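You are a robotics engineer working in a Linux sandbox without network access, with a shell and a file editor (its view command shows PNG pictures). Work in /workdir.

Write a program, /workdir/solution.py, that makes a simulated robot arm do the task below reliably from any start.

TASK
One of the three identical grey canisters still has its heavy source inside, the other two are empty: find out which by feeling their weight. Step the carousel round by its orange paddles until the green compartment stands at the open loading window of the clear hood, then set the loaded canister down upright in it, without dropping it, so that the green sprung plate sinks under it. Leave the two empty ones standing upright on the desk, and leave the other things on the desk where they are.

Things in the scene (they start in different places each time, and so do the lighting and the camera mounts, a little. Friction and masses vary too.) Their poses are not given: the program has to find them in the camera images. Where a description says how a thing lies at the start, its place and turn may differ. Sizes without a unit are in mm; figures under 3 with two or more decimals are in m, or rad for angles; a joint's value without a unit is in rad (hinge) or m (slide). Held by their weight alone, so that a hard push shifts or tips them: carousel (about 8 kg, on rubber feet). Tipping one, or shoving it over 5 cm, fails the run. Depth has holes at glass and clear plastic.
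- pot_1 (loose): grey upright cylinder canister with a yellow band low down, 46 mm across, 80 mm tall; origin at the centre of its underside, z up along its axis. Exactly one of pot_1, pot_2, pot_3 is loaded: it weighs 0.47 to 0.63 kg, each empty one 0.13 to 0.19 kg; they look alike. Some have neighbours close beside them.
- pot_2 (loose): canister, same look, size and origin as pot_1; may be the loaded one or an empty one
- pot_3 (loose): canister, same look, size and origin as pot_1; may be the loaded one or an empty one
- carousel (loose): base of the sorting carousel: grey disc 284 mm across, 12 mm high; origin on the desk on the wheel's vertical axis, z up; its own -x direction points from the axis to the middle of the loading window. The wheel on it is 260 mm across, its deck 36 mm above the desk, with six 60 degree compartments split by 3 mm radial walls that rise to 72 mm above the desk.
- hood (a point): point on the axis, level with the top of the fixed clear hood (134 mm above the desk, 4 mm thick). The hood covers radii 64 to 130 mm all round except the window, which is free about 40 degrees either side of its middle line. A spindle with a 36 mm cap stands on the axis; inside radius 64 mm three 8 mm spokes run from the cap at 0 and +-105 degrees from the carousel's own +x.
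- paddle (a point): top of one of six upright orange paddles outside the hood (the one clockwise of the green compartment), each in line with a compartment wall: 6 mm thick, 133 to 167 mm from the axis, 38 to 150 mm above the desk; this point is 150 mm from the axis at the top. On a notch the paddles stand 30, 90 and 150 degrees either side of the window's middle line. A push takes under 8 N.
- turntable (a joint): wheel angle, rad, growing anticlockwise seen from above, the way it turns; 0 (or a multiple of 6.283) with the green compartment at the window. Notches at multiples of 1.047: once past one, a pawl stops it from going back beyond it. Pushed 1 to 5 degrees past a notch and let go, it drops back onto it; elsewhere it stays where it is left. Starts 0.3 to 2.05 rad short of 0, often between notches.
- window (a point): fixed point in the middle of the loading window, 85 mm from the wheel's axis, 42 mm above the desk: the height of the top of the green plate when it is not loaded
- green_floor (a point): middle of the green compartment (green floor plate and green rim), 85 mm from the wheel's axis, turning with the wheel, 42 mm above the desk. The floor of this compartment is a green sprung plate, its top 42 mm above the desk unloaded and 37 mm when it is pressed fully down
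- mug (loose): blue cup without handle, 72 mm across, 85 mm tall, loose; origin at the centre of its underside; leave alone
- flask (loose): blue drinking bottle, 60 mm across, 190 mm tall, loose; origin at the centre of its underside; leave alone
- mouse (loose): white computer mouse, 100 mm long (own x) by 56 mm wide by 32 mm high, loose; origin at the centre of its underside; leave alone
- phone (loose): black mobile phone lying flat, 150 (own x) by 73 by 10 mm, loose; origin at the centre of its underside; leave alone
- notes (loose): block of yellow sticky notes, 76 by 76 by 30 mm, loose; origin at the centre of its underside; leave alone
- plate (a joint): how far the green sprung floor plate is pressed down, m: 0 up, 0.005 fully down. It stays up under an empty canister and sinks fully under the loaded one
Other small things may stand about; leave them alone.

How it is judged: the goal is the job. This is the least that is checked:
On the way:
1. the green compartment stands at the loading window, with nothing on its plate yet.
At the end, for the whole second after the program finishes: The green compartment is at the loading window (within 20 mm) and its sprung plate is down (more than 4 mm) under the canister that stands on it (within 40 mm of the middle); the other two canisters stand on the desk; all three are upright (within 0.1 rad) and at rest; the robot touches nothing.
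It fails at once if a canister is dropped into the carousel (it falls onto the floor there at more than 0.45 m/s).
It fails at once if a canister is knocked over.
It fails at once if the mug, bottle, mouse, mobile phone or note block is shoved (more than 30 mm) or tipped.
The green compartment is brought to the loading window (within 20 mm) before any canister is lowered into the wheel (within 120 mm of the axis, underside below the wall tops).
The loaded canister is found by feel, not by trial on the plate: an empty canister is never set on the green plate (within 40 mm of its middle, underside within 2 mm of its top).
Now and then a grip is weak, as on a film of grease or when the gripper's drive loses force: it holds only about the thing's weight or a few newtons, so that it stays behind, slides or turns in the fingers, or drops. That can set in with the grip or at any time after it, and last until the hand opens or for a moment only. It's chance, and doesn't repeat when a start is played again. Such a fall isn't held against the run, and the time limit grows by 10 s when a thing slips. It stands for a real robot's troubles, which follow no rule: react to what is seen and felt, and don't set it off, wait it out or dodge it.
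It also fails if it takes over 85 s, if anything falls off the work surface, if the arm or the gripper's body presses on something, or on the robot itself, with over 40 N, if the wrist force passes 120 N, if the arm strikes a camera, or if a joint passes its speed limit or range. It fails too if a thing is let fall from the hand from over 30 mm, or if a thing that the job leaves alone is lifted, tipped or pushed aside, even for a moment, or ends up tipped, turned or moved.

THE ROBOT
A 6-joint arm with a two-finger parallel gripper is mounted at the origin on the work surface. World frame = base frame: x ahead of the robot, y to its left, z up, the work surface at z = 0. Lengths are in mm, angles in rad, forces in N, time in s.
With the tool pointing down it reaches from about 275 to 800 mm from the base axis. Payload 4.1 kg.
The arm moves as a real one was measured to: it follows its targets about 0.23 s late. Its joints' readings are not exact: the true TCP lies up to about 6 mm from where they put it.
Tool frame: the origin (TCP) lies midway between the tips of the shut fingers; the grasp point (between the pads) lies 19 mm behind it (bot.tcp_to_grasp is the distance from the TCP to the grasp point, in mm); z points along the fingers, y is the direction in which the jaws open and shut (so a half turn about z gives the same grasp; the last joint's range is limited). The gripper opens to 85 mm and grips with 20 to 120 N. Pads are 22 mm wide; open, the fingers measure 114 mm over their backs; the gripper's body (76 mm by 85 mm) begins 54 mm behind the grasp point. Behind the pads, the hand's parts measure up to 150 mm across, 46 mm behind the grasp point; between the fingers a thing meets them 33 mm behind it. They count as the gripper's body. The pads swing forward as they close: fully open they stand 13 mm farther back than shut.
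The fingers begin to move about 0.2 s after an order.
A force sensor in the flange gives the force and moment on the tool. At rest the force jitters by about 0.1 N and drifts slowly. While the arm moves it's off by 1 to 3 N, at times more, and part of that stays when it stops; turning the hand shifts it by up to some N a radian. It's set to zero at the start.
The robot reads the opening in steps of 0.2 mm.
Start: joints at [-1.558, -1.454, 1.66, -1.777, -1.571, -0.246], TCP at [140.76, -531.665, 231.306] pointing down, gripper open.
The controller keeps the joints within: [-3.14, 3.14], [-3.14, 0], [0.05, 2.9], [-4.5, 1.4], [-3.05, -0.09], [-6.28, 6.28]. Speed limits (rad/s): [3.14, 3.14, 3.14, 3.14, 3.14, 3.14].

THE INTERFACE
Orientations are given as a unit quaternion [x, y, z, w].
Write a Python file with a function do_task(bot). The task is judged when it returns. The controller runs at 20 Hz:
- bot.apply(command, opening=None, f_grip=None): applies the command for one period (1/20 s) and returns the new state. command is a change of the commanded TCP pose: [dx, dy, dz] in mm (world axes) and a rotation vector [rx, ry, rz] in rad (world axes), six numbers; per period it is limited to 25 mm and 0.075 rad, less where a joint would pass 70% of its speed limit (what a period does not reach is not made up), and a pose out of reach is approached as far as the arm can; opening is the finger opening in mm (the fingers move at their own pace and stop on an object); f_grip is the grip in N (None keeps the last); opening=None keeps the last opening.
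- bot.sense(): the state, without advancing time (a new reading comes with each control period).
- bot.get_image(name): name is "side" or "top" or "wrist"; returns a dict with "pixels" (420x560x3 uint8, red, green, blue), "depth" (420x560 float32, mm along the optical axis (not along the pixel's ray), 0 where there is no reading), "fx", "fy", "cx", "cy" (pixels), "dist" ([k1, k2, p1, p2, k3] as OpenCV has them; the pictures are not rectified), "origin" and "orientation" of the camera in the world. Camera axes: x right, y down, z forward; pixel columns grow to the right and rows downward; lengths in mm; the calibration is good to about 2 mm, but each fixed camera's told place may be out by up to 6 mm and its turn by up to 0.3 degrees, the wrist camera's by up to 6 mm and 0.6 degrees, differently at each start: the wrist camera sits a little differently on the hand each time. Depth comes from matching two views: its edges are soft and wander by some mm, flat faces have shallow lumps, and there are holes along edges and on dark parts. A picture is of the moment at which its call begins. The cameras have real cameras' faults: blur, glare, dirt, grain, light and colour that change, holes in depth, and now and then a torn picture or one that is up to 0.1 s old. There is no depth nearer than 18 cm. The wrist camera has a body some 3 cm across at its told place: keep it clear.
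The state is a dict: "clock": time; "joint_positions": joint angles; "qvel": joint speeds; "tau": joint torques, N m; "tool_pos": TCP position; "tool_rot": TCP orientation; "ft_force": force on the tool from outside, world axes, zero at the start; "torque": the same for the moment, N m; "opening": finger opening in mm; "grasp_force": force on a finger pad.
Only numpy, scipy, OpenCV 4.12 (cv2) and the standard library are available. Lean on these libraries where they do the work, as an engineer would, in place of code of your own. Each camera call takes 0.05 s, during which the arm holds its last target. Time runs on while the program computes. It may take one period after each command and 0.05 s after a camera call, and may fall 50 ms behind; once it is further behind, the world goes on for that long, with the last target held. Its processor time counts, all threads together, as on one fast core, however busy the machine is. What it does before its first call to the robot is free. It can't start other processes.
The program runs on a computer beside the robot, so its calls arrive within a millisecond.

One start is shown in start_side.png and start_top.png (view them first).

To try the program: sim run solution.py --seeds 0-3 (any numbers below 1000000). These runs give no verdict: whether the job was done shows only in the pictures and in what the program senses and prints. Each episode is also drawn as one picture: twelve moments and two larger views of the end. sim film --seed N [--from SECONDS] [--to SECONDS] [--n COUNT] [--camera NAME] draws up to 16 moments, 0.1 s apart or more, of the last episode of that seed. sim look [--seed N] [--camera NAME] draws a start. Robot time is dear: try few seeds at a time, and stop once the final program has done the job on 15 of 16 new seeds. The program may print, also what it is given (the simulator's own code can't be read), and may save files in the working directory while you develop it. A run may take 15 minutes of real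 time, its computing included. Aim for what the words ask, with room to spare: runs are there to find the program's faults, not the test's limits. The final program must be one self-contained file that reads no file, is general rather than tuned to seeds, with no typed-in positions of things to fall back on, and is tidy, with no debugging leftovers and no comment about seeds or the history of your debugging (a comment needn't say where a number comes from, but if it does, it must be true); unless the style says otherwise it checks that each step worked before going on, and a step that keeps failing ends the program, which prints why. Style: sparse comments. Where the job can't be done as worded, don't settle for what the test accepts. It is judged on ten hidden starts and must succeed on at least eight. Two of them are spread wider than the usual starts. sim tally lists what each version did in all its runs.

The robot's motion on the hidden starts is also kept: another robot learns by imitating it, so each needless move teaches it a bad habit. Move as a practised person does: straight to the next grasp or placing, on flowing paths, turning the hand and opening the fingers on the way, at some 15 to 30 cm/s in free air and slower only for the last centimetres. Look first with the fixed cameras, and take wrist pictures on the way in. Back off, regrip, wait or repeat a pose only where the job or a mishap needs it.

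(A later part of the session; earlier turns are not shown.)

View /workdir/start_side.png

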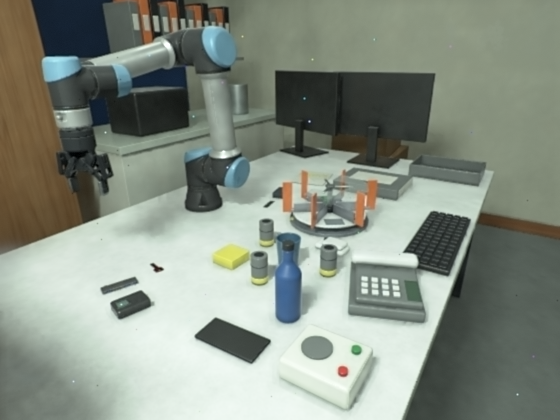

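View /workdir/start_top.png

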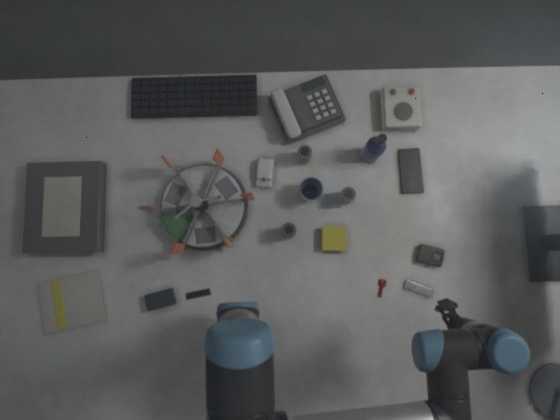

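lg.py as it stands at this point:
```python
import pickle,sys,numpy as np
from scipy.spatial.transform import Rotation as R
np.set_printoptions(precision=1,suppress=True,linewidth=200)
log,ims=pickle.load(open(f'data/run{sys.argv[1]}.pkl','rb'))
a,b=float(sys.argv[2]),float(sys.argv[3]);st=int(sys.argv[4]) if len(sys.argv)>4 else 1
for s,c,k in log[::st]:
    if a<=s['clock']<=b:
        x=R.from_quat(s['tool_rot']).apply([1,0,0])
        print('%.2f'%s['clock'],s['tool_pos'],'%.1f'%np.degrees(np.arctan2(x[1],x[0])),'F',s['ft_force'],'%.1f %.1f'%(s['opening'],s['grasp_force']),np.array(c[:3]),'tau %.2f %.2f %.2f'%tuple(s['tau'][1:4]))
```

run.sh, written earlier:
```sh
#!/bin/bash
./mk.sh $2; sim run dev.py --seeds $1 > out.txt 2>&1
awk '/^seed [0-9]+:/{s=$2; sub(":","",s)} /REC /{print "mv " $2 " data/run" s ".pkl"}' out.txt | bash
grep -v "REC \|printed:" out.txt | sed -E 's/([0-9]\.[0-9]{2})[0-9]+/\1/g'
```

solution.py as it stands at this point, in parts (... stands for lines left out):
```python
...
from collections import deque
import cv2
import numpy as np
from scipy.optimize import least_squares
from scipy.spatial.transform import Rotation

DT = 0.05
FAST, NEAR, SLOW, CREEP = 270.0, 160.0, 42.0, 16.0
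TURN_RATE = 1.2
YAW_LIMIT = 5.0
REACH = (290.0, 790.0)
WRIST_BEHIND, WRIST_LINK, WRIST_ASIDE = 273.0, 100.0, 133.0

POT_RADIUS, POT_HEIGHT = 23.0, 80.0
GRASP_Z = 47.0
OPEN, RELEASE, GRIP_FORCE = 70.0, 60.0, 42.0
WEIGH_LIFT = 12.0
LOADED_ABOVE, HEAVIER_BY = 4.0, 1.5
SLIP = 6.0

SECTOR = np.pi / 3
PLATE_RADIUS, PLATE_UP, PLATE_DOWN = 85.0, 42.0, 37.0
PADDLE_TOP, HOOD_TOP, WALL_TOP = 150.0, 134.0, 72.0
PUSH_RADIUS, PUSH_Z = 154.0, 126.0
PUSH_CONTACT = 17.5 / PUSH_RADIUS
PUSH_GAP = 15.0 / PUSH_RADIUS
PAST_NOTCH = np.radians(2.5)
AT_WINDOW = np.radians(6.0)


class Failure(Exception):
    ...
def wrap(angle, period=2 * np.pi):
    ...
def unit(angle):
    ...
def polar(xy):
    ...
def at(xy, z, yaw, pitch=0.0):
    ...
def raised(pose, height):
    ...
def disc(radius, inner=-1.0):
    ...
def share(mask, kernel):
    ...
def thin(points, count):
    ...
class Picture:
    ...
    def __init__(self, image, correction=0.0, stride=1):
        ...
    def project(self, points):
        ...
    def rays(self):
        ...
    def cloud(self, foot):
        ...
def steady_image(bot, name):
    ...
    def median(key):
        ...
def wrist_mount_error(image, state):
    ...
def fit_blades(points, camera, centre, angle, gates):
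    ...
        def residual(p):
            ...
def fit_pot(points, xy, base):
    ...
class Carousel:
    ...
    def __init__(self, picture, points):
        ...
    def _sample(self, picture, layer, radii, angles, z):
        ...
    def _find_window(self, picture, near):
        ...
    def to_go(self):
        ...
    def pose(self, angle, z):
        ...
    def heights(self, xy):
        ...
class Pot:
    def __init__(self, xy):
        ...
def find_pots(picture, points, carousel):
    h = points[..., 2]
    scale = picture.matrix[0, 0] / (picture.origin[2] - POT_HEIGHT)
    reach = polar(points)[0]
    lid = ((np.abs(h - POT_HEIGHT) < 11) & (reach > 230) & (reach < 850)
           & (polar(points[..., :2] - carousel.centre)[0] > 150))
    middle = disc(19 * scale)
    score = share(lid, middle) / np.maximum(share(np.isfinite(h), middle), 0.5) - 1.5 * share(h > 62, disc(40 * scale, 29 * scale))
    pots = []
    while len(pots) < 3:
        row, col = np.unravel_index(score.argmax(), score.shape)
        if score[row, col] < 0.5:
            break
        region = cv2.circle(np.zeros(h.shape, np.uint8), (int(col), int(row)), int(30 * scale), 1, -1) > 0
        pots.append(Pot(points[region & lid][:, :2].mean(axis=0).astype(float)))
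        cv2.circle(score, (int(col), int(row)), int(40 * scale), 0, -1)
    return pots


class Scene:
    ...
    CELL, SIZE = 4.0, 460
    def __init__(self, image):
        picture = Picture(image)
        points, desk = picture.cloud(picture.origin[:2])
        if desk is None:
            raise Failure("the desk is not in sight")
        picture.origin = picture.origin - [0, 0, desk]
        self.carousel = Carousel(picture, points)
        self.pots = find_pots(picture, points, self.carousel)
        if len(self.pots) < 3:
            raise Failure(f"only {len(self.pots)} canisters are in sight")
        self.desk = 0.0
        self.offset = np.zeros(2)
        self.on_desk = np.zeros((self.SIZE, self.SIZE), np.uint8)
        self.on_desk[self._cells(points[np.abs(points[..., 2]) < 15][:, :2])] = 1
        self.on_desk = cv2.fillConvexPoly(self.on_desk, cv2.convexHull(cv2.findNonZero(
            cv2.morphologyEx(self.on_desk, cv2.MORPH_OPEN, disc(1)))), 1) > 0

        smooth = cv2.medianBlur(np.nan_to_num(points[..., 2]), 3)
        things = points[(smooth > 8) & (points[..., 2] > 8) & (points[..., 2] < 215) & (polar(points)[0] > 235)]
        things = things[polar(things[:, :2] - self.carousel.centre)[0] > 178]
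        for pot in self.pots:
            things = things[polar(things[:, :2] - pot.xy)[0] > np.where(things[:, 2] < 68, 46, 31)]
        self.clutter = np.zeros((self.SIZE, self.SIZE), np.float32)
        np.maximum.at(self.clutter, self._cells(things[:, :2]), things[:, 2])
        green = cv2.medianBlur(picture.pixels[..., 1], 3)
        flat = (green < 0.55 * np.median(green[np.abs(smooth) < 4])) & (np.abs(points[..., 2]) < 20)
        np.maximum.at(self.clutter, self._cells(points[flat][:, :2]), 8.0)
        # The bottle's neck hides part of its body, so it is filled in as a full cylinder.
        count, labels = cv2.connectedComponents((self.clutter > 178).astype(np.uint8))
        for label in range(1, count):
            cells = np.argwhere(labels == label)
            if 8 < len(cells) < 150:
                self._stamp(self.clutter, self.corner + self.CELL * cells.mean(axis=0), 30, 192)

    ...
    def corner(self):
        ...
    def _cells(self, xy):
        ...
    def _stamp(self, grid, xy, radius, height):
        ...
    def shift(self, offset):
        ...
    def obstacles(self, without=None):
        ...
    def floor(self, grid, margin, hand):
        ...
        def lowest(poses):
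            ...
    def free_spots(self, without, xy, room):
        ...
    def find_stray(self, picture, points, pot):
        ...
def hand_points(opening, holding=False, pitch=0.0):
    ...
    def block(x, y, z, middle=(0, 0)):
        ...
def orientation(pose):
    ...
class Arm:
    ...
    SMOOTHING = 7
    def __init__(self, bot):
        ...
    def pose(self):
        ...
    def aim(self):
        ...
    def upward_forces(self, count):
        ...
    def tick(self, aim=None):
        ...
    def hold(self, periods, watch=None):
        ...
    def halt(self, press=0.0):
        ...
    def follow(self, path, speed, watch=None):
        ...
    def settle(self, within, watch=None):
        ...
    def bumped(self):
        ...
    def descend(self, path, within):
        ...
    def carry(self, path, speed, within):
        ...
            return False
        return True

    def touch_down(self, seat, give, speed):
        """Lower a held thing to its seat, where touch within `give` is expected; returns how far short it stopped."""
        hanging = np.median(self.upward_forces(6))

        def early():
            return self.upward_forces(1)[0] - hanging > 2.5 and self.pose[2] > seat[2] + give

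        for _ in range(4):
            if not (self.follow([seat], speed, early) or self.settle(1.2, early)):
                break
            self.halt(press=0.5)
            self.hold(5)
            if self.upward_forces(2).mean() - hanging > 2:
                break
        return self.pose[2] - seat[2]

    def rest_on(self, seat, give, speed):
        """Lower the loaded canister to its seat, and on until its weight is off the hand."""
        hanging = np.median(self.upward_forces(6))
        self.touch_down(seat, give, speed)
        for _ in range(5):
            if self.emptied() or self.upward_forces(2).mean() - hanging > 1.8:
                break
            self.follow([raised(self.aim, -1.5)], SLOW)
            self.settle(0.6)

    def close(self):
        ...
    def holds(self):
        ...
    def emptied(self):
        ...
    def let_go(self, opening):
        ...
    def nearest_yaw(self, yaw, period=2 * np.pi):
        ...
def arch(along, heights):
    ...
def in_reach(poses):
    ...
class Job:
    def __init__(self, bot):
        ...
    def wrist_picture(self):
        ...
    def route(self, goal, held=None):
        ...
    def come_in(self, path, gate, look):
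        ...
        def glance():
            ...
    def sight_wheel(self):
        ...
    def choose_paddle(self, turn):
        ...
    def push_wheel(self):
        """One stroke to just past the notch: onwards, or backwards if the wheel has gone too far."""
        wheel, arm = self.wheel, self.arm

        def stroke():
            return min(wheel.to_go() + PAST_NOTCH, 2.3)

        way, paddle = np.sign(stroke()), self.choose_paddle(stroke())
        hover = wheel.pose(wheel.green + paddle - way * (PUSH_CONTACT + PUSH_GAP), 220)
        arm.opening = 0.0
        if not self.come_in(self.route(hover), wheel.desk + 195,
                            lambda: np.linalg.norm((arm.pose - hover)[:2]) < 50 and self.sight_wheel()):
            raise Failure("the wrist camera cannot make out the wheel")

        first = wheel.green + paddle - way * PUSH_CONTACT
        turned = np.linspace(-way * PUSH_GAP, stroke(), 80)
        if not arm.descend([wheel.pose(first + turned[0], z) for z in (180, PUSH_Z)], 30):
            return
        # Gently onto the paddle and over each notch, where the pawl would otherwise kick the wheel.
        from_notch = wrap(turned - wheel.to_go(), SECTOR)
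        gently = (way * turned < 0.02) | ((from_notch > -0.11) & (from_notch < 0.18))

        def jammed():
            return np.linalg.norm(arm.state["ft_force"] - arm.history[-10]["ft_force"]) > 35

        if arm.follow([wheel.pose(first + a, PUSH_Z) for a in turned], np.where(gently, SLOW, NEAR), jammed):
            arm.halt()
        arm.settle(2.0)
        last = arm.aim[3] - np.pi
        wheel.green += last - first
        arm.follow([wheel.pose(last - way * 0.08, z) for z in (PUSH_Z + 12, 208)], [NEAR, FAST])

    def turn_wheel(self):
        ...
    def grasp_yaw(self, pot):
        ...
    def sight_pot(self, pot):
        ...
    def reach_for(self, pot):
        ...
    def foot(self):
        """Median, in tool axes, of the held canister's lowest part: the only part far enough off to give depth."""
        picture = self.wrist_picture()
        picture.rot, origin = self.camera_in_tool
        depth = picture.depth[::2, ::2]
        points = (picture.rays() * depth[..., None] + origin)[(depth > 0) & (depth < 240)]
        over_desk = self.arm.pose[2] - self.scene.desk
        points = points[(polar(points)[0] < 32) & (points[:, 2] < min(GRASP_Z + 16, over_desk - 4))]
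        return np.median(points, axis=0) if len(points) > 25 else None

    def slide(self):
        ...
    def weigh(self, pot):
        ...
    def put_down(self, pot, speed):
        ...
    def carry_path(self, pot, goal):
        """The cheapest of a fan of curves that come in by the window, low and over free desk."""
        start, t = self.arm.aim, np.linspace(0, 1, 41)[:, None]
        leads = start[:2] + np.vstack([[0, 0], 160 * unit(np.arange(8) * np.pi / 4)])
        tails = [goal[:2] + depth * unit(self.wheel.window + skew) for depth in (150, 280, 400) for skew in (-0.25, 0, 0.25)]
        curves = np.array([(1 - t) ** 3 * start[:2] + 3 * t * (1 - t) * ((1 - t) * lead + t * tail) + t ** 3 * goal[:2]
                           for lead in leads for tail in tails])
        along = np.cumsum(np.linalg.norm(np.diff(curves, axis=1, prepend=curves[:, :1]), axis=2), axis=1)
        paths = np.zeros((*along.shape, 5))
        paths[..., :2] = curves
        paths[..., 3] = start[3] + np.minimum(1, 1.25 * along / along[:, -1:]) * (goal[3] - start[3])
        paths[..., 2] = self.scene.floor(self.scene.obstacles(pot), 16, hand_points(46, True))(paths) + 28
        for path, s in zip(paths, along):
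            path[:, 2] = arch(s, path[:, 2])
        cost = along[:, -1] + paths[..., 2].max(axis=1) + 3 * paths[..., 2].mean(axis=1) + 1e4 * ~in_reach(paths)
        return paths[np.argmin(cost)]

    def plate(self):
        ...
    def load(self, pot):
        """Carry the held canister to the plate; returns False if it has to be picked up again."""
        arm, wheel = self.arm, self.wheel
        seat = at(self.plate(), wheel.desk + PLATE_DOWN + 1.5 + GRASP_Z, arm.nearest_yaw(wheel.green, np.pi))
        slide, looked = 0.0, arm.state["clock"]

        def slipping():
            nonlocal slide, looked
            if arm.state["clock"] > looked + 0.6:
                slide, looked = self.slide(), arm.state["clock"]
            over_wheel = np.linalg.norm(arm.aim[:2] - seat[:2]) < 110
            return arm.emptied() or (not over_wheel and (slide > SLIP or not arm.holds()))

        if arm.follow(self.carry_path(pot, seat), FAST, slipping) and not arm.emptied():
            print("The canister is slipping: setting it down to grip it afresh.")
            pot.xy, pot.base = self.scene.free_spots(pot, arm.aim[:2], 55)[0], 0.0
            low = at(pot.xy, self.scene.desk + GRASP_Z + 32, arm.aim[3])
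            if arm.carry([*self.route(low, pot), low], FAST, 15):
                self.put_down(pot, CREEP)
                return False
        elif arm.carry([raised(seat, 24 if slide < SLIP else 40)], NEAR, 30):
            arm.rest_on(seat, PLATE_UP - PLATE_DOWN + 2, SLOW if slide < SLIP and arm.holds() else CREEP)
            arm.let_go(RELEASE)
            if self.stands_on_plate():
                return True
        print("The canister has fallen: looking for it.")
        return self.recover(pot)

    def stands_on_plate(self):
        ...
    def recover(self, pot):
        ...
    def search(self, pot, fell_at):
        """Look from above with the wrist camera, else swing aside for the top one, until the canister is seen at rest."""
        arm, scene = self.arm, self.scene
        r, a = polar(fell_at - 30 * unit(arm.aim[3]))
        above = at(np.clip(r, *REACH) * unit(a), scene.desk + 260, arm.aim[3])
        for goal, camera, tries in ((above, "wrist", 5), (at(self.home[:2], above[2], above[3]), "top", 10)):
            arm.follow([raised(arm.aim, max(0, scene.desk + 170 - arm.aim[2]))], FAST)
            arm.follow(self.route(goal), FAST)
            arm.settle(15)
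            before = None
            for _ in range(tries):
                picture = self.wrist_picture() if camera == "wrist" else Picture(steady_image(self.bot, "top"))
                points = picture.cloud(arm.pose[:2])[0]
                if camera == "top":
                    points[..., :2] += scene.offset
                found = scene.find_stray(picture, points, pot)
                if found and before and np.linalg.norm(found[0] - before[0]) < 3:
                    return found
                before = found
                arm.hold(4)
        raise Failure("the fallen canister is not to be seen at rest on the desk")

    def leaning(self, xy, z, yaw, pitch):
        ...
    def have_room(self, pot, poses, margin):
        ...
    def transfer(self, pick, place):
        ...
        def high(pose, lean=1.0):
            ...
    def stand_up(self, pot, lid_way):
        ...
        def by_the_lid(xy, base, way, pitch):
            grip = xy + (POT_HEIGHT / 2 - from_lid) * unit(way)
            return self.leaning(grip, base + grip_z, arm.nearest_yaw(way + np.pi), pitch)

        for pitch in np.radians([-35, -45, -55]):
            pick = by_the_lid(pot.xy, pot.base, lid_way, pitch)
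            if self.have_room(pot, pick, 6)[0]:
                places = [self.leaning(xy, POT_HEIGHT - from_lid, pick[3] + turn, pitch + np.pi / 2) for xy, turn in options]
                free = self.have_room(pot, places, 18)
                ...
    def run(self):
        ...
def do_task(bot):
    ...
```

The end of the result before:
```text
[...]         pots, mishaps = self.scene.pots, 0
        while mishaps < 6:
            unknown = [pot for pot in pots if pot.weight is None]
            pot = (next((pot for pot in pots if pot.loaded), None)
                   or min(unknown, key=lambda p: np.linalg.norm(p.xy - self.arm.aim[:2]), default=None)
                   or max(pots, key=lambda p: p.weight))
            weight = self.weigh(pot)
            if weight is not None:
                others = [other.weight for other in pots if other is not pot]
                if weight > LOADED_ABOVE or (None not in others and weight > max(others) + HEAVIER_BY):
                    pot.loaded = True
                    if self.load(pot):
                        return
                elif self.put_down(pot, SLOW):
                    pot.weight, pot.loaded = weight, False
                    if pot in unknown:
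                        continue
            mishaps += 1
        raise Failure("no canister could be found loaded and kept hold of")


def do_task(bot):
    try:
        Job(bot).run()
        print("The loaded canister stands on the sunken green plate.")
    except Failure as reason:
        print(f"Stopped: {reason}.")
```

```bash
cd /workdir; python3 - <<'E'
s=open('solution.py').read()
def rep(a,b):
    global s
    assert a in s,a
    s=s.replace(a,b)
rep("""    score = share(lid, middle) / np.maximum(share(np.isfinite(h), middle), 0.5) - 1.5 * share(h > 62, disc(40 * scale, 29 * scale))
""","""    score = share(lid, middle) / np.maximum(share(np.isfinite(h), middle), 0.5)
    score -= 1.5 * share(h > 62, disc(40 * scale, 29 * scale))
""")
rep("skew) for depth in (150","skew)\n                 for depth in (150")
rep("Look from above with the wrist camera, else swing aside for the top one, until the canister is seen at rest.","Look down with the wrist camera, else swing aside for the top one, until the canister is seen at rest.")
rep("pitch + np.pi / 2) for xy, turn in options]","pitch + np.pi / 2)\n                          for xy, turn in options]")
rep("(arm.pose - hover)[:2]) < 50","(arm.pose - hover)[:2]) < 35")
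rep("WRIST_ASIDE = 273.0, 100.0, 133.0","WRIST_ASIDE = 273.0, 100.0, 133.0  # TCP to wrist 2, on to wrist 1, on to the forearm")
rep("HEAVIER_BY = 4.0, 1.5","HEAVIER_BY = 4.0, 1.5  # N")
rep("PUSH_CONTACT = 17.5 / PUSH_RADIUS","PUSH_CONTACT = 17.5 / PUSH_RADIUS  # half the shut fingers plus half a paddle")
rep("""        green = cv2.medianBlur(picture.pixels[..., 1], 3)
        flat = (green < 0.55 * np.median(green[np.abs(smooth) < 4]))""","""        # Things too flat to show in depth are told by their dark colour.
        light = cv2.medianBlur(picture.pixels[..., 1], 3)
        flat = (light < 0.55 * np.median(light[np.abs(smooth) < 4]))""")
rep("""        self.on_desk = np.zeros((self.SIZE, self.SIZE), np.uint8)
        self.on_desk[self._cells(points[np.abs(points[..., 2]) < 15][:, :2])] = 1
        self.on_desk = cv2.fillConvexPoly(self.on_desk, cv2.convexHull(cv2.findNonZero(
            cv2.morphologyEx(self.on_desk, cv2.MORPH_OPEN, disc(1)))), 1) > 0
""","""        level = np.zeros((self.SIZE, self.SIZE), np.uint8)
        level[self._cells(points[np.abs(points[..., 2]) < 15][:, :2])] = 1
        level = cv2.morphologyEx(level, cv2.MORPH_OPEN, disc(1))
        self.on_desk = cv2.fillConvexPoly(level, cv2.convexHull(cv2.findNonZero(level)), 1) > 0
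""")
open('solution.py','w').write(s)
E
awk 'length>120{print NR}' solution.py; sim run solution.py --seeds 100-107
```

```text
seed 100: ran (20.91 s, 0.11 s of it while the program computed)
  peaks (forces smoothed over 0.04 s; joint_speed as a share of its limit): {'wrist_N': 7.89, 'joint_speed': 0.49}
  printed:
    The green compartment is at the window, 0.7 degrees off.
    The canister at (541, -101) weighs 3.0 N.
    The canister at (423, -173) weighs 6.6 N.
    The loaded canister stands on the sunken green plate.
seed 101: ran (30.05 s, 0.1 s of it while the program computed)
  peaks (forces smoothed over 0.04 s; joint_speed as a share of its limit): {'wrist_N': 12.16, 'joint_speed': 0.51}
  printed:
    The green compartment is at the window, -0.7 degrees off.
    The canister at (509, -133) weighs 1.7 N.
    The grip has slipped: gripping afresh.
    The canister at (623, -170) weighs 2.5 N.
    The canister at (523, -263) weighs 6.8 N.
    The loaded canister stands on the sunken green plate.
seed 102: ran (27.1 s, 0.1 s of it while the program computed)
  peaks (forces smoothed over 0.04 s; joint_speed as a share of its limit): {'wrist_N': 30.12, 'joint_speed': 0.4}
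  printed:
    The green compartment is at the window, -0.2 degrees off.
    The canister at (424, -69) weighs 2.2 N.
    The canister at (568, -228) weighs 2.0 N.
    The canister at (595, -346) weighs 5.9 N.
    The loaded canister stands on the sunken green plate.
seed 103: ran (27.9 s, 0.1 s of it while the program computed)
  peaks (forces smoothed over 0.04 s; joint_speed as a share of its limit): {'wrist_N': 7.16, 'joint_speed': 0.47}
  printed:
    The green compartment is at the window, -0.9 degrees off.
    The grip has slipped: gripping afresh.
    The canister at (527, -159) weighs 2.7 N.
    The canister at (547, -234) weighs 2.4 N.
    The canister at (420, -323) weighs 5.6 N.
    The loaded canister stands on the sunken green plate.
seed 104: ran (28.38 s, 0.08 s of it while the program computed)
  peaks (forces smoothed over 0.04 s; joint_speed as a share of its limit): {'wrist_N': 12.68, 'joint_speed': 0.5}
  printed:
    The green compartment is at the window, -1.7 degrees off.
    The canister at (707, -125) weighs 2.4 N.
    The grip has slipped: gripping afresh.
    The grip has slipped: gripping afresh.
    The canister at (497, -179) weighs 6.3 N.
    The loaded canister stands on the sunken green plate.
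seed 105: ran (23.02 s, 0.07 s of it while the program computed)
  peaks (forces smoothed over 0.04 s; joint_speed as a share of its limit): {'wrist_N': 16.3, 'joint_speed': 0.45}
  printed:
    The green compartment is at the window, -1.3 degrees off.
    The canister at (509, -183) weighs 2.5 N.
    The canister at (620, -213) weighs 6.2 N.
    The loaded canister stands on the sunken green plate.
seed 106: ran (20.04 s, 0.09 s of it while the program computed)
  peaks (forces smoothed over 0.04 s; joint_speed as a share of its limit): {'wrist_N': 6.65, 'joint_speed': 0.58}
  printed:
    The green compartment is at the window, -1.1 degrees off.
    The canister at (547, -98) weighs 2.6 N.
    The canister at (449, -138) weighs 5.9 N.
    The loaded canister stands on the sunken green plate.
seed 107: ran (16.34 s, 0.09 s of it while the program computed)
  peaks (forces smoothed over 0.04 s; joint_speed as a share of its limit): {'wrist_N': 8.48, 'joint_speed': 0.41}
  printed:
    The green compartment is at the window, -0.7 degrees off.
    The canister at (441, 9) weighs 6.5 N.
    The loaded canister stands on the sunken green plate.
seed 100 drawn, picture: /workdir/pics/film_64_100.png
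seed 101 drawn, picture: /workdir/pics/film_64_101.png
seed 102 drawn, picture: /workdir/pics/film_64_102.png
seed 103 drawn, picture: /workdir/pics/film_64_103.png
seed 104 drawn, picture: /workdir/pics/film_64_104.png
seed 105 drawn, picture: /workdir/pics/film_64_105.png
seed 106 drawn, picture: /workdir/pics/film_64_106.png
seed 107 drawn, picture: /workdir/pics/film_64_107.png
8 run
```

```bash
cd /workdir; sim film --seed 104 --from 14.5 --to 22 --n 16 --camera wrist; cat > dbg.py <<'E'

_sl=Job.slide
def _s(self):
    r=_sl(self); print('slide',self.arm.state['clock'],r,self.arm.state['opening'],self.arm.state['grasp_force']); return r
Job.slide=_s
E
python3 - <<'E'
import cv2,numpy as np
T=[cv2.imread(f'pics/film_64_{s}.png')[675:] for s in range(100,108)]
cv2.imwrite('pics/ends.png',cv2.resize(np.vstack([np.hstack(T[i:i+2]) for i in range(0,8,2)]),None,fx=.8,fy=.8,interpolation=cv2.INTER_AREA))
E
./run.sh 102,103,104 dbg.py; ls -t pics/part* | head -1
```

View /workdir/pics/ends.png

```text
picture: /workdir/pics/part_2_104.png
seed 102: ran (26.27 s, 0.07 s of it while the program computed)
  peaks (forces smoothed over 0.04 s; joint_speed as a share of its limit): {'wrist_N': 8.1, 'joint_speed': 0.41}
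    The green compartment is at the window, -0.1 degrees off.
    slide 9.92 2.56 44.82 42.97
    The canister at (423, -68) weighs 2.0 N.
    slide 14.72 0.94 44.6 43.62
    The canister at (569, -228) weighs 2.2 N.
    slide 19.37 2.16 44.82 43.50
    The canister at (595, -345) weighs 6.0 N.
    slide 20.02 0.81 44.82 43.49
    slide 20.67 0.21 44.82 43.50
    slide 21.32 1.20 44.82 43.52
    slide 21.97 0.06 44.82 43.53
    The loaded canister stands on the sunken green plate.
seed 103: ran (25.17 s, 0.07 s of it while the program computed)
  peaks (forces smoothed over 0.04 s; joint_speed as a share of its limit): {'wrist_N': 6.87, 'joint_speed': 0.47}
    The green compartment is at the window, -0.5 degrees off.
    slide 10.02 1.29 44.82 43.00
    The canister at (528, -159) weighs 2.1 N.
    slide 14.52 0.45 44.82 42.97
    The canister at (547, -234) weighs 2.1 N.
    slide 19.17 0.45 44.82 43.49
    The canister at (419, -324) weighs 5.6 N.
    slide 19.82 0.81 44.82 43.57
    slide 20.47 1.30 44.82 43.57
    slide 21.12 0.06 44.82 43.56
    The loaded canister stands on the sunken green plate.
seed 104: ran (22.67 s, 0.07 s of it while the program computed)
  peaks (forces smoothed over 0.04 s; joint_speed as a share of its limit): {'wrist_N': 13.9, 'joint_speed': 0.5}
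    The green compartment is at the window, -1.5 degrees off.
    slide 11.77 0.74 44.6 43.83
    The canister at (708, -126) weighs 2.4 N.
    slide 16.67 4.47 44.6 43.74
    The canister at (497, -179) weighs 7.1 N.
    slide 17.32 1.26 44.6 43.77
    slide 17.97 0.94 44.6 43.79
    slide 18.62 1.23 44.6 43.79
    The loaded canister stands on the sunken green plate.
seed 102 drawn, picture: /workdir/pics/film_67_102.png
seed 103 drawn, picture: /workdir/pics/film_67_103.png
seed 104 drawn, picture: /workdir/pics/film_67_104.png
3 run
pics/part_2_104.png
```

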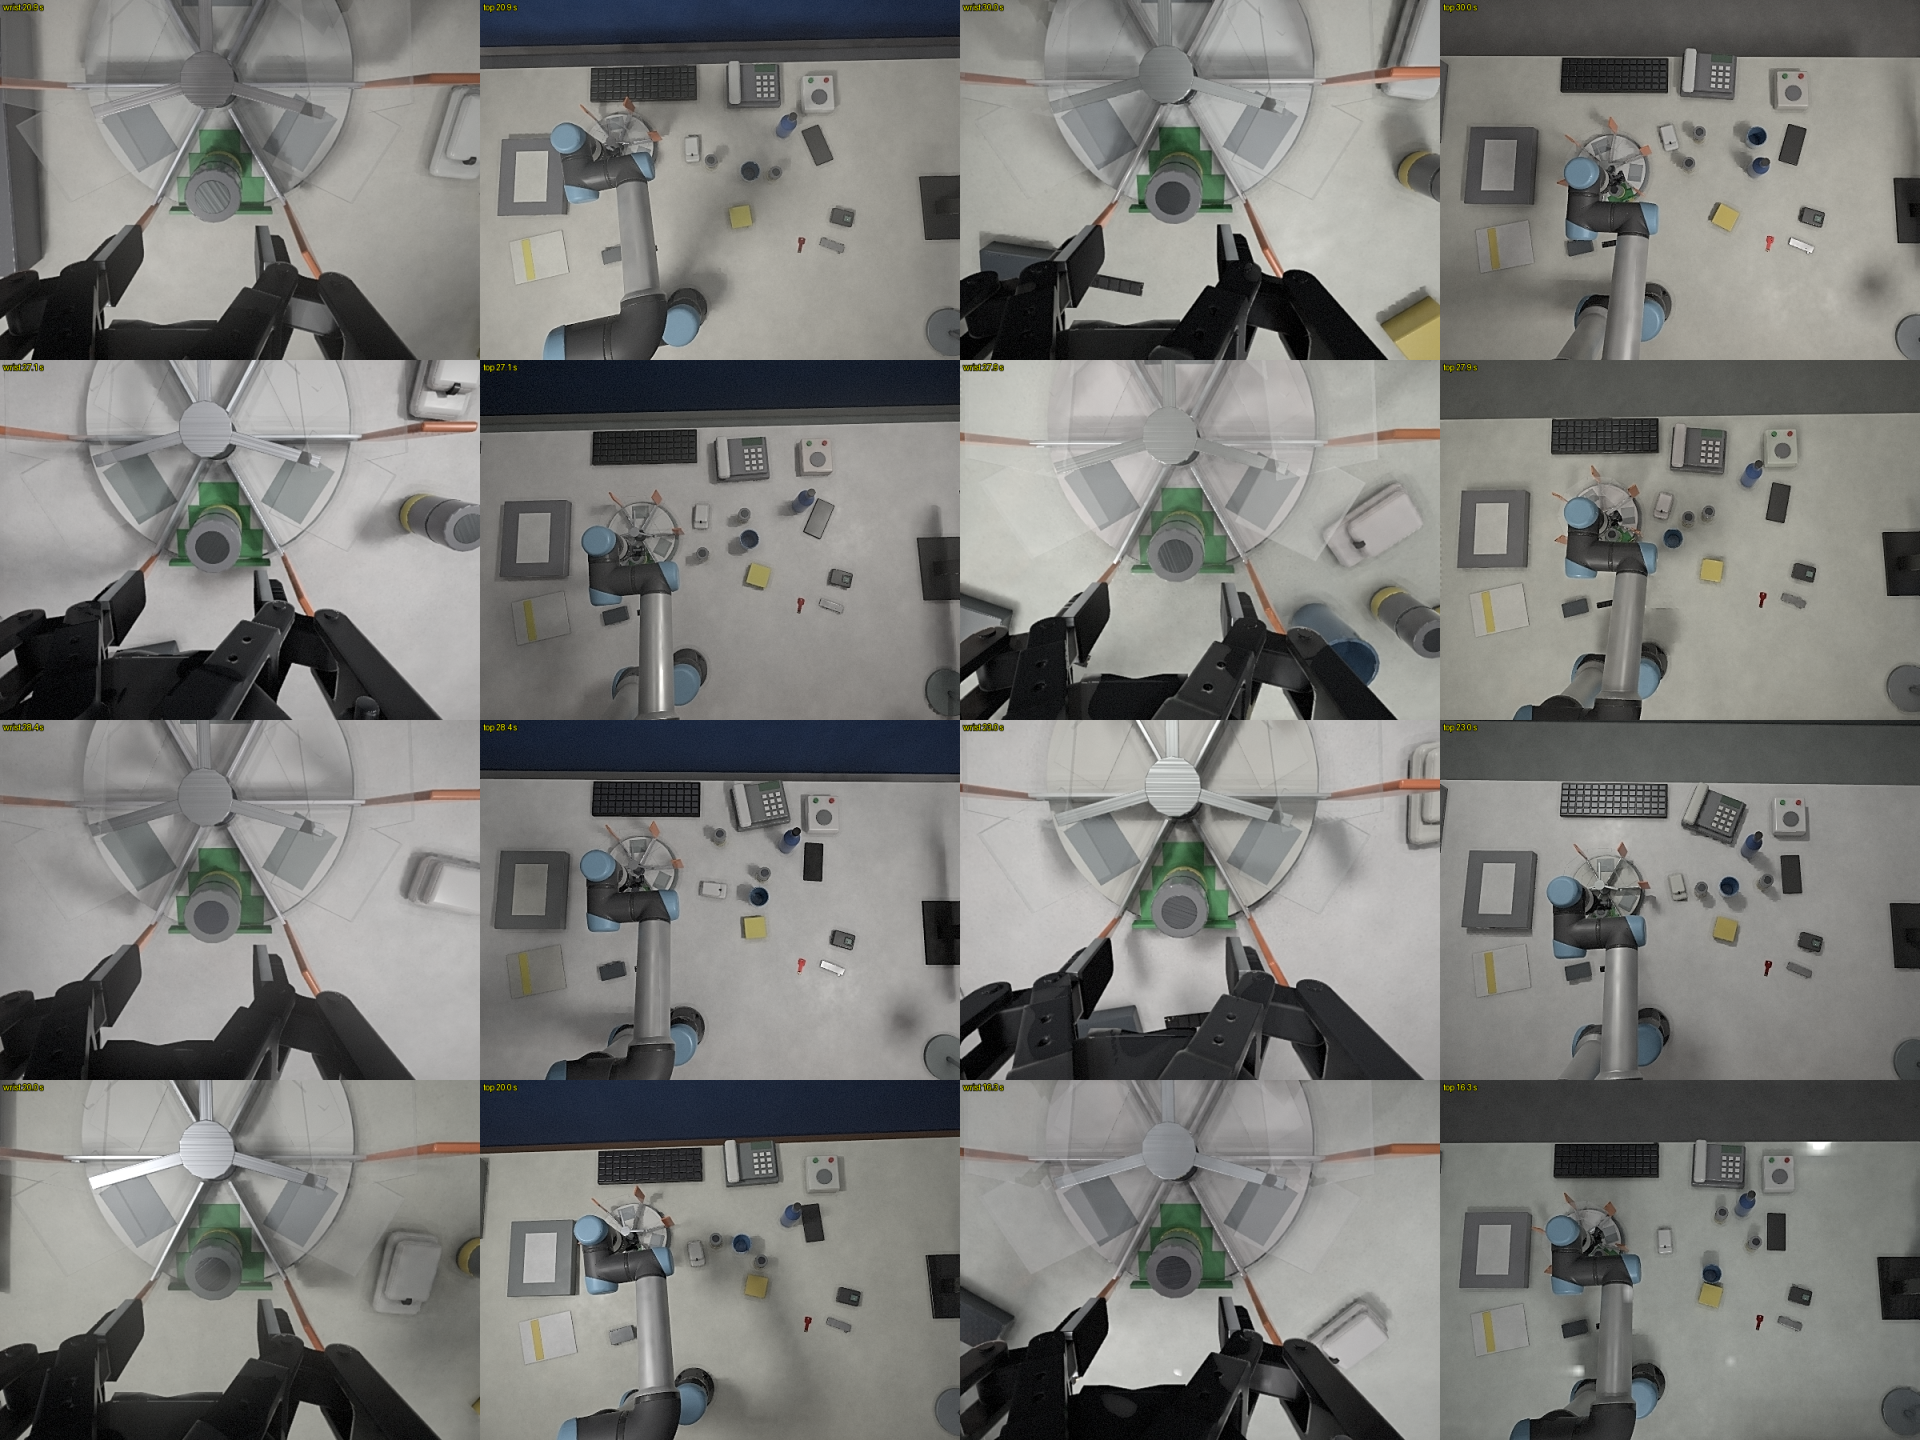

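```bash
cd /workdir; cat > t3.py <<'E'
import pickle,numpy as np,cv2,sys
import solution as S
from scipy.spatial.transform import Rotation as R
np.set_printoptions(precision=1,suppress=True,linewidth=200)
T=[]
for seed in sys.argv[1:]:
    log,ims=pickle.load(open(f'data/run{seed}.pkl','rb'))
    m=S.wrist_mount_error(ims[3][2],ims[3][1]);print(seed,m)
    s0,i0=ims[3][1:];Tt=R.from_quat(s0['tool_rot']).inv();p0=S.Picture(i0,m)
    o=Tt.apply(p0.origin-s0['tool_pos']);Rc=Tt.as_matrix()@p0.rot
    for n,s,im in ims:
      if n=='wrist' and 40<s['opening']<50 and s['clock']>8:
        p=S.Picture(im);p.rot=Rc
        A=(p.rays()*im['depth'][...,None]+o);ok=(im['depth']>0)&(np.hypot(A[...,0],A[...,1])<32)&(A[...,2]<min(63,s['tool_pos'][2]-9));k=A[ok]
        r=np.hypot(k[:,0],k[:,1])
        print('%.2f %.1f'%(s['clock'],s['tool_pos'][2]),len(k),np.percentile(k[:,2],[5,25,50,75,90]),np.median(k[:,:2],0),np.percentile(r,[25,50,75]),'%.0f'%s['grasp_force'])
        if seed=='104' and s['tool_pos'][2]<70:
            c=cv2.applyColorMap(np.clip((A[...,2]-25)*7,0,255).astype(np.uint8),cv2.COLORMAP_TURBO);c[~ok]//=3;c[im['depth']==0]=0
            T.append(cv2.resize(np.vstack([c[180:290,180:310],im['pixels'][180:290,180:310,::-1]]),None,fx=3,fy=3,interpolation=0))
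if T: cv2.imwrite('pics/t.png',np.hstack(T))
E
python3 t3.py 104 102 4; python3 lg.py 104 15.6 16.8 | cut -c1-70; python3 lg.py 102 22.4 24.2 | cut -c1-70
```

View /workdir/pics/t.png

```text
104 [ 1.3 -4.7 -1.2]
10.93 52.9 430 [28.8 32.7 35.2 38.3 40.9] [19.7 11.4] [23.  23.4 23.8] 44
11.78 64.1 471 [29.4 32.9 35.9 40.7 46.9] [19.4 11.3] [22.7 23.1 23.7] 44
15.78 51.5 431 [29.9 32.8 35.4 38.6 41. ] [21.   9.4] [23.5 23.8 24.1] 44
16.68 62.5 764 [30.6 34.8 39.6 41.9 47.1] [22.6  5.3] [23.3 23.8 29.3] 44
17.32 104.7 453 [29.7 33.1 36.2 39.8 44.1] [20.4  9.3] [23.2 23.5 23.7] 44
17.98 130.9 428 [30.1 32.9 35.8 39.2 43.2] [20.9  8.8] [23.2 23.4 23.6] 44
18.62 146.8 429 [30.2 33.  35.8 39.2 43.5] [20.4  9.4] [23.2 23.5 23.7] 44
102 [ 0.5  2.6 -5.7]
9.07 51.8 549 [25.9 27.9 31.3 35.8 39.3] [19.7  9.3] [22.  22.4 22.9] 42
9.93 63.2 614 [26.  28.3 32.3 37.5 42.8] [19.6  9.9] [22.  22.4 22.9] 43
13.88 53.2 556 [26.2 27.9 31.5 36.5 40.4] [20.3  9.3] [22.5 23.  23.4] 44
14.72 64.5 614 [26.2 28.2 32.4 37.8 45. ] [20.1 10.4] [22.5 22.9 23.4] 44
18.48 53.5 568 [26.1 28.2 31.8 36.5 39.9] [20.1 10.4] [22.5 23.  23.4] 44
19.38 64.4 596 [26.1 28.6 32.6 37.9 43.8] [20.3  9.9] [22.4 22.9 23.3] 44
20.02 112.0 570 [26.1 28.2 32.1 37.  42.5] [20.1  9.7] [22.5 22.8 23.4] 43
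20.68 161.2 558 [26.2 28.2 31.8 36.8 41. ] [20.2  9.6] [22.5 22.8 23.3] 44
21.32 161.7 552 [26.2 28.4 31.9 36.9 41.4] [20.1  9.7] [22.4 22.8 23.3] 44
21.98 157.3 557 [26.  28.2 31.7 37.1 40.8] [20.3  9.6] [22.4 22.9 23.4] 44
4 [-0.4  1.1 -5.4]
12.13 51.3 526 [25.9 27.8 31.  36.  39.1] [19.   9.2] [21.4 21.9 22.3] 62
12.98 62.6 570 [26.  28.  32.3 37.4 42. ] [19.1  8.9] [21.3 21.7 22.3] 61
16.43 50.8 505 [26.1 28.2 31.5 35.9 38.8] [19.5  9. ] [21.8 22.1 22.6] 60
17.28 61.9 776 [26.7 31.4 37.7 43.  48. ] [18.6  8.2] [20.8 21.1 21.6] 33
19.03 50.7 506 [25.9 27.6 30.8 35.6 38.4] [18.9  9.5] [21.  21.4 22. ] 62
19.93 61.8 607 [26.  28.  32.3 37.7 43.5] [18.4  8.8] [20.9 21.3 21.8] 62
20.58 91.5 569 [25.7 27.8 31.7 36.8 41.8] [18.5  8.3] [20.9 21.3 21.8] 62
21.23 137.6 547 [26.3 28.1 31.6 36.7 41.6] [18.8  7.3] [20.9 21.2 21.7] 62
15.62 [ 497.2 -178.9   51.3] 82.5 F [-3.5  1.9  0.7] 57.1 0.0 [0. 0. 0
15.68 [ 497.2 -179.    51.2] 82.5 F [-4.7  2.8  4.6] 49.5 2.0 [0. 0. 0
15.72 [ 497.4 -179.1   51.5] 82.5 F [-5.   2.5  5.3] 44.8 43.8 [0. 0. 
15.78 [ 497.4 -179.1   51.5] 82.5 F [-4.5  1.5  5.2] 44.8 43.7 [0. 0. 
15.88 [ 497.4 -179.1   51.5] 82.5 F [-4.6  1.8  5.8] 44.8 43.7 [0.  0.
15.93 [ 497.4 -179.1   51.5] 82.5 F [-2.7  0.7  0.6] 44.8 43.2 [0.  0.
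15.97 [ 497.2 -178.9   51.7] 82.5 F [-3.2  1.5 -3.4] 44.8 43.3 [0.  0.
16.02 [ 497.  -178.8   52.1] 82.5 F [-4.2  1.4 -4.7] 44.6 43.5 [0.  0.
16.07 [ 496.9 -178.7   53. ] 82.5 F [-3.9  2.  -6.9] 44.6 43.7 [0.  0.
16.12 [ 496.8 -178.7   54.2] 82.5 F [-4.   1.7 -6.4] 44.6 43.7 [0.  0.
16.18 [ 496.8 -178.7   55.6] 82.5 F [-3.2  1.4 -6.6] 44.6 43.7 [0.  0.
16.23 [ 496.8 -178.7   57.1] 82.5 F [-2.9  1.4 -6.3] 44.6 43.7 [0. 0. 
16.27 [ 496.9 -178.7   58.6] 82.5 F [-4.1  1.2 -6.2] 44.6 43.7 [0. 0. 
16.32 [ 496.9 -178.8   59.8] 82.5 F [-4.4  1.  -6.3] 44.6 43.7 [0. 0. 
16.38 [ 496.9 -178.8   60.7] 82.5 F [-3.9  1.5 -6.1] 44.6 43.7 [0. 0. 
16.43 [ 496.9 -178.7   61.3] 82.5 F [-3.8  1.7 -6.3] 44.6 43.7 [0. 0. 
16.48 [ 496.9 -178.8   61.8] 82.5 F [-3.9  1.2 -6.3] 44.6 43.7 [0. 0. 
16.52 [ 496.9 -178.7   62.1] 82.5 F [-3.9  1.4 -6.5] 44.6 43.7 [0. 0. 
16.57 [ 496.9 -178.7   62.3] 82.5 F [-3.8  1.4 -6.8] 44.6 43.7 [0. 0. 
16.62 [ 496.9 -178.7   62.4] 82.5 F [-3.8  1.4 -6.6] 44.6 43.7 [0. 0. 
16.68 [ 496.9 -178.7   62.5] 82.5 F [-3.5  1.3 -6.8] 44.6 43.7 [0. 0. 
16.77 [ 496.9 -178.7   62.6] 82.5 F [-3.3  1.2 -6.6] 44.6 43.7 [0.  0.
22.43 [358.4 145.6 155.4] 1.8 F [-0.7 -0.6 -5.6] 44.8 43.5 [ 7.7  1.2 
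22.48 [368.2 150.3 154.3] 1.7 F [-0.4 -0.1 -3.6] 44.8 43.5 [ 5.8  0.7 
22.52 [377.6 154.1 152.5] 1.7 F [ 0.5 -0.9 -3.5] 44.8 43.5 [ 3.9  0.3 
22.57 [386.  157.  149.8] 1.6 F [ 1.2 -0.9 -4.8] 44.8 43.5 [ 1.9  0.1 
22.62 [393.3 159.3 146.3] 1.6 F [ 0.8 -0.1 -3.3] 44.8 43.5 [ 0.   0.  
22.68 [399.1 160.8 142.1] 1.6 F [ 0.1  0.6 -4.9] 44.8 43.5 [ 0.   0.  
22.73 [403.4 161.9 137.5] 1.6 F [ 1.7 -0.6 -4.7] 44.8 43.5 [ 0.   0.  
22.77 [406.4 162.7 132.7] 1.6 F [ 1.4 -0.7 -5.2] 44.8 43.5 [ 0.   0.  
22.82 [408.4 163.2 128.3] 1.6 F [-0.1 -0.8 -5.1] 44.8 43.5 [ 0.   0.  
22.88 [409.8 163.6 124.3] 1.6 F [ 0.4 -0.8 -4.9] 44.8 43.5 [ 0.   0.  
22.93 [410.6 163.8 121. ] 1.6 F [ 1.1 -0.9 -5.7] 44.8 43.5 [ 0.   0.  
22.98 [411.3 164.  118.3] 1.6 F [ 0.   0.2 -5.4] 44.8 43.5 [ 0.   0.  
23.02 [411.7 164.1 116. ] 1.6 F [-0.1 -0.5 -4.2] 44.8 43.5 [ 0.   0.  
23.07 [412.  164.2 114. ] 1.6 F [ 0.1 -0.6 -4.7] 44.8 43.5 [ 0.   0.  
23.12 [412.2 164.2 112.1] 1.6 F [ 0.4 -0.2 -4.8] 44.8 43.5 [ 0.   0.  
23.18 [412.3 164.2 110.1] 1.6 F [ 0.4 -0.5 -5. ] 44.8 43.5 [ 0.   0.  
23.23 [412.4 164.2 108.1] 1.6 F [ 0.1 -0.6 -4.8] 44.8 43.5 [ 0.   0.  
23.27 [412.4 164.3 106.1] 1.6 F [ 0.5 -0.2 -4.9] 44.8 43.5 [ 0.   0.  
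23.32 [412.4 164.3 104. ] 1.6 F [ 0.5 -0.6 -4.7] 44.8 43.5 [ 0.   0.  
23.38 [412.4 164.3 101.9] 1.6 F [ 0.2 -0.1 -4.2] 44.8 43.5 [ 0.   0.  
23.43 [412.5 164.3  99.8] 1.6 F [ 0.4 -0.9 -4.4] 44.8 43.5 [ 0.   0.  
23.48 [412.5 164.3  98. ] 1.6 F [ 0.5 -0.5 -4.7] 44.8 43.5 [ 0.   0.  
23.52 [412.5 164.3  96.2] 1.6 F [ 0.5 -0.9 -4.4] 44.8 43.5 [ 0.   0.  
23.57 [412.4 164.3  94.7] 1.6 F [ 0.5 -0.7 -4.7] 44.8 43.5 [ 0.   0.  
23.62 [412.5 164.3  93.5] 1.6 F [-1.  -0.6 -1.8] 44.8 43.8 [0. 0. 0.] 
23.68 [412.5 164.3  92.5] 1.6 F [-1.  -0.3 -1.6] 44.8 43.8 [0. 0. 0.] 
23.73 [412.5 164.3  91.8] 1.6 F [-0.7 -0.7 -1.4] 44.8 43.8 [0. 0. 0.] 
23.77 [412.5 164.3  91.3] 1.6 F [-1.1 -0.7 -1.4] 44.8 43.8 [0. 0. 0.] 
23.82 [412.5 164.3  90.9] 1.6 F [-0.8 -0.8 -1.1] 44.8 43.8 [0. 0. 0.] 
23.88 [412.5 164.3  90.7] 1.6 F [-0.7 -0.9 -0.7] 44.8 43.8 [0. 0. 0.] 
23.93 [412.5 164.3  90.5] 1.6 F [-0.8 -1.  -0.7] 44.8 43.8 [0. 0. 0.] 
23.98 [412.6 164.3  90.5] 1.6 F [-0.9 -0.8 -1. ] 44.8 43.8 [0. 0. 0.] 
24.02 [412.6 164.3  90.4] 1.6 F [ 0.4 -0.6  0.5] 50.6 0.0 [0. 0. 0.] t
24.07 [412.7 164.3  90.5] 1.6 F [ 0.7 -0.5  0.3] 58.0 0.0 [0. 0. 0.] t
24.12 [412.7 164.3  90.4] 1.6 F [ 0.6 -0.6 -0. ] 60.0 0.0 [0. 0. 2.] t
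24.18 [412.7 164.3  90.5] 1.6 F [ 0.3 -0.3 -0.1] 60.0 0.0 [0.  0.  4.1
```

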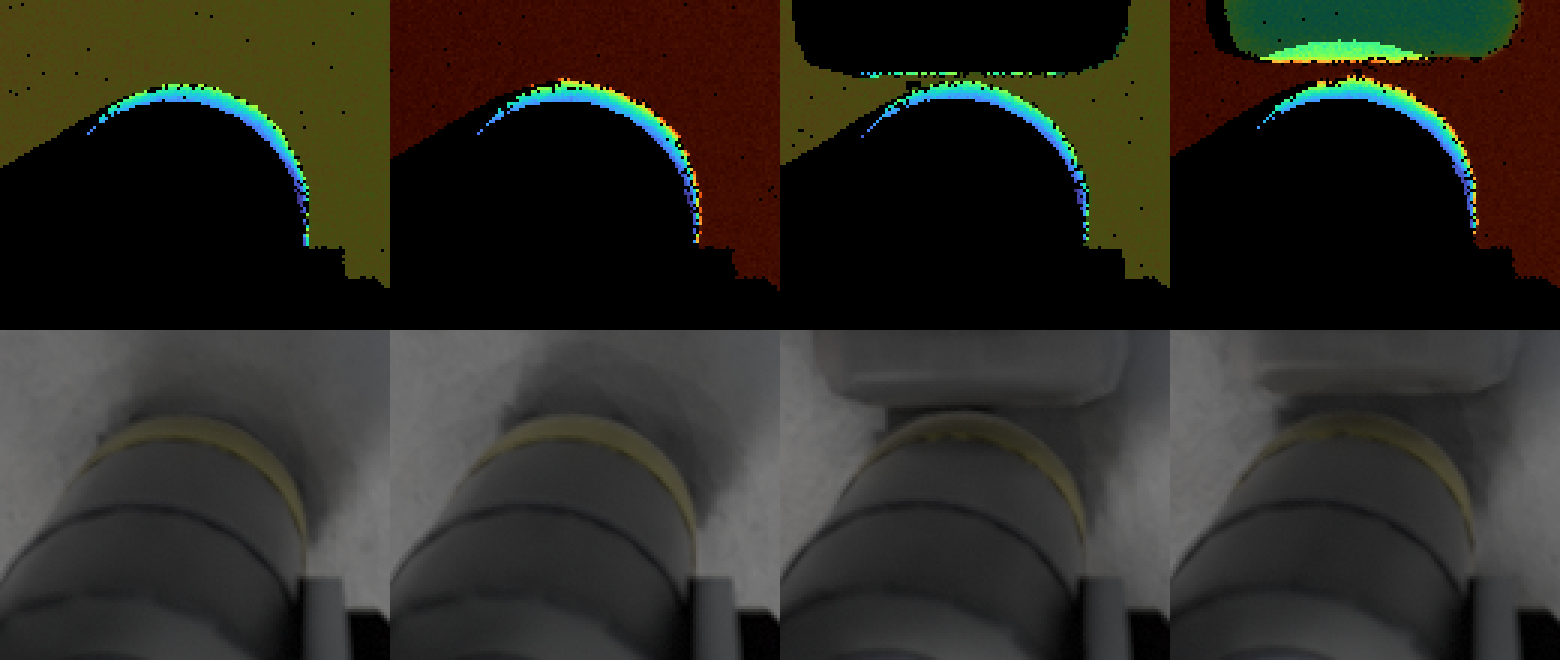

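```bash
cd /workdir; python3 - <<'E'
s=open('solution.py').read()
def rep(a,b):
    global s
    assert a in s,a
    s=s.replace(a,b)
rep("""        return np.median(points, axis=0) if len(points) > 25 else None
""","""        if len(points) < 25:
            return None
        r = polar(points)[0]
        return np.median(points[r < np.percentile(r, 25) + 2.5], axis=0)
""")
rep("HEAVIER_BY = 4.0,","HEAVIER_BY = 4.2,")
rep("""        hanging = np.median(self.upward_forces(6))

        def early():
            return self.upward_forces(1)[0] - hanging > 2.5 and self.pose[2] > seat[2] + give
""","""        def early():
            forces = self.upward_forces(9)
            return forces[-1] - np.median(forces) > 2.5 and self.pose[2] > seat[2] + give
""")
rep("""            self.halt(press=0.5)
""","""            hanging = np.median(self.upward_forces(9))
            self.halt(press=0.5)
""")
rep("""        hanging = np.median(self.upward_forces(6))
        self.touch_down(seat, give, speed)
""","""        self.touch_down(seat, give, speed)
        above = [state["ft_force"][2] for state in self.history if state["tool_pos"][2] > self.pose[2] + give]
        hanging = np.median(above[-6:]) if above else -np.inf
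""")
rep("""        for path, s in zip(paths, along):
""","""        # Neighbours may stand within millimetres, so the way begins straight up.
        paths[:, 0, 2] = np.maximum(paths[:, :3, 2].max(axis=1), start[2] + 55)
        for path, s in zip(paths, along):
""")
rep("""        if arm.follow(self.carry_path(pot, seat), FAST, slipping) and not arm.emptied():
""","""        path = self.carry_path(pot, seat)
        if arm.follow(path, [NEAR] + [FAST] * (len(path) - 1), slipping) and not arm.emptied():
""")
rep("""            if arm.carry([*self.route(low, pot), low], FAST, 15):""","""            if arm.carry([*self.route(low, pot), low], FAST, 15):""")
open('solution.py','w').write(s)
E
cat dbg.py audit.py > both.py; ./run.sh 104,9,13 both.py; python3 - <<'E'
import pickle,numpy as np
for sd in (104,9,13,102):
    log,_=pickle.load(open(f'data/run{sd}.pkl','rb'))
    P=np.array([s['tool_pos'] for s,_,_ in log]);O=np.array([s['opening'] for s,_,_ in log])
    held=(O>43)&(O<46)&(P[:,2]<58); i=np.flatnonzero(held)[-1]
    print(sd,[(round(p[2]-P[i-6,2]),round(np.linalg.norm(p[:2]-P[i-6,:2]),1)) for p in P[i+14:i+30:2]])
E
```

```text
seed 104: ran (22.89 s, 0.09 s of it while the program computed)
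  peaks (forces smoothed over 0.04 s; joint_speed as a share of its limit): {'wrist_N': 11.73, 'joint_speed': 0.53}
    The green compartment is at the window, -1.5 degrees off.
    slide 11.79 1.17 44.6 43.80
    The canister at (707, -126) weighs 2.3 N.
    slide 16.69 0.44 44.82 43.66
    The canister at (497, -179) weighs 7.1 N.
    slide 17.34 0.45 44.82 43.69
    slide 17.99 0.10 44.82 43.65
    slide 18.64 0.83 44.82 43.67
    AUDIT clutter within (20, 15.74) speed/10: 0 5 14 22 25 26 26 26 26 26 26 26 26 26 26 26 26 26 26 25 19 8 7 11 13 10 5 2 3 6 9 8 5 4 4 3 4 6 10 13 15 15 12 8 5 4 3 1 0 3 11 17 11 5 14 22 26 27 23 13 7 8 12 14 11 5 1 0 0 0 1 2 2 0 0 0 1 2 2 1 0 0 0 7 15 18 22 25 26 25 17 8 9 12 14 12 7 2 0 0 0 0 2 2 1 0 0 1 6 11 13 17 23 26 26 22 24 25 23 20 23 20 14 9 5 4 4 3 2 1 0 0 1 8 18 20 12
    The loaded canister stands on the sunken green plate.
seed 9: ran (22.5 s, 0.1 s of it while the program computed)
  peaks (forces smoothed over 0.04 s; joint_speed as a share of its limit): {'wrist_N': 7.51, 'joint_speed': 0.41}
    The green compartment is at the window, -0.3 degrees off.
    slide 10.65 2.34 44.6 42.99
    The canister at (439, -57) weighs 2.5 N.
    slide 15.85 0.55 44.6 43.66
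    The canister at (532, -320) weighs 5.5 N.
    slide 16.5 0.11 44.6 43.66
    slide 17.15 0.80 44.6 43.64
    slide 17.8 0.67 44.6 43.64
    slide 18.45 0.20 44.6 43.63
    AUDIT clutter within (20, 9.75) speed/10: 0 5 14 22 25 26 26 26 26 26 26 26 26 26 26 26 26 26 26 26 26 22 10 7 9 13 12 6 2 3 6 10 14 15 14 10 6 5 3 1 0 1 8 16 15 5 10 20 24 25 20 10 5 7 11 14 12 7 2 0 0 0 0 2 2 1 0 0 0 2 2 1 0 0 0 2 10 16 19 23 25 26 26 26 21 9 7 10 14 14 9 3 1 0 0 0 1 3 1 0 0 0 4 10 13 14 21 25 26 21 24 26 26 21 23 24 25 19 17 12 8 4 3 4 3 2 1 0 0 1 8 18 19 12
    The loaded canister stands on the sunken green plate.
seed 13: ran (16.68 s, 0.08 s of it while the program computed)
  peaks (forces smoothed over 0.04 s; joint_speed as a share of its limit): {'wrist_N': 10.08, 'joint_speed': 0.48}
    The green compartment is at the window, 0.6 degrees off.
    slide 10.93 1.86 44.82 43.50
    The canister at (538, -136) weighs 6.4 N.
    slide 11.53 1.70 44.82 43.52
    slide 12.18 1.79 44.82 43.48
    AUDIT clutter within (24, 9.98) speed/10: 0 5 14 22 25 26 26 26 26 26 26 26 26 26 26 26 24 15 7 8 12 13 9 3 3 4 5 5 4 4 4 4 4 7 11 14 15 15 11 7 5 4 2 1 1 8 16 15 5 10 20 24 20 11 5 7 13 14 11 5 1 0 0 0 1 2 2 0 0 0 2 8 12 12 20 24 25 19 22 23 23 20 14 9 5 4 4 3 2 1 0 0 1 8 18 19 12
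    The loaded canister stands on the sunken green plate.
seed 9 drawn, picture: /workdir/pics/film_70_9.png
seed 13 drawn, picture: /workdir/pics/film_70_13.png
seed 104 drawn, picture: /workdir/pics/film_70_104.png
3 run
104 [(14, np.float64(0.7)), (19, np.float64(0.7)), (29, np.float64(0.8)), (41, np.float64(2.8)), (56, np.float64(14.8)), (63, np.float64(26.5)), (68, np.float64(44.4)), (71, np.float64(67.0))]
9 [(14, np.float64(0.5)), (19, np.float64(0.5)), (29, np.float64(0.5)), (41, np.float64(2.5)), (58, np.float64(14.4)), (65, np.float64(25.7)), (71, np.float64(42.4)), (76, np.float64(63.3))]
13 [(14, np.float64(0.6)), (19, np.float64(0.6)), (29, np.float64(0.6)), (40, np.float64(2.4)), (56, np.float64(11.9)), (63, np.float64(23.2)), (69, np.float64(41.0)), (74, np.float64(63.1))]
102 [(13, np.float64(1.0)), (18, np.float64(3.8)), (28, np.float64(10.6)), (42, np.float64(22.3)), (58, np.float64(38.2)), (81, np.float64(64.5)), (91, np.float64(82.3)), (99, np.float64(103.4))]
```

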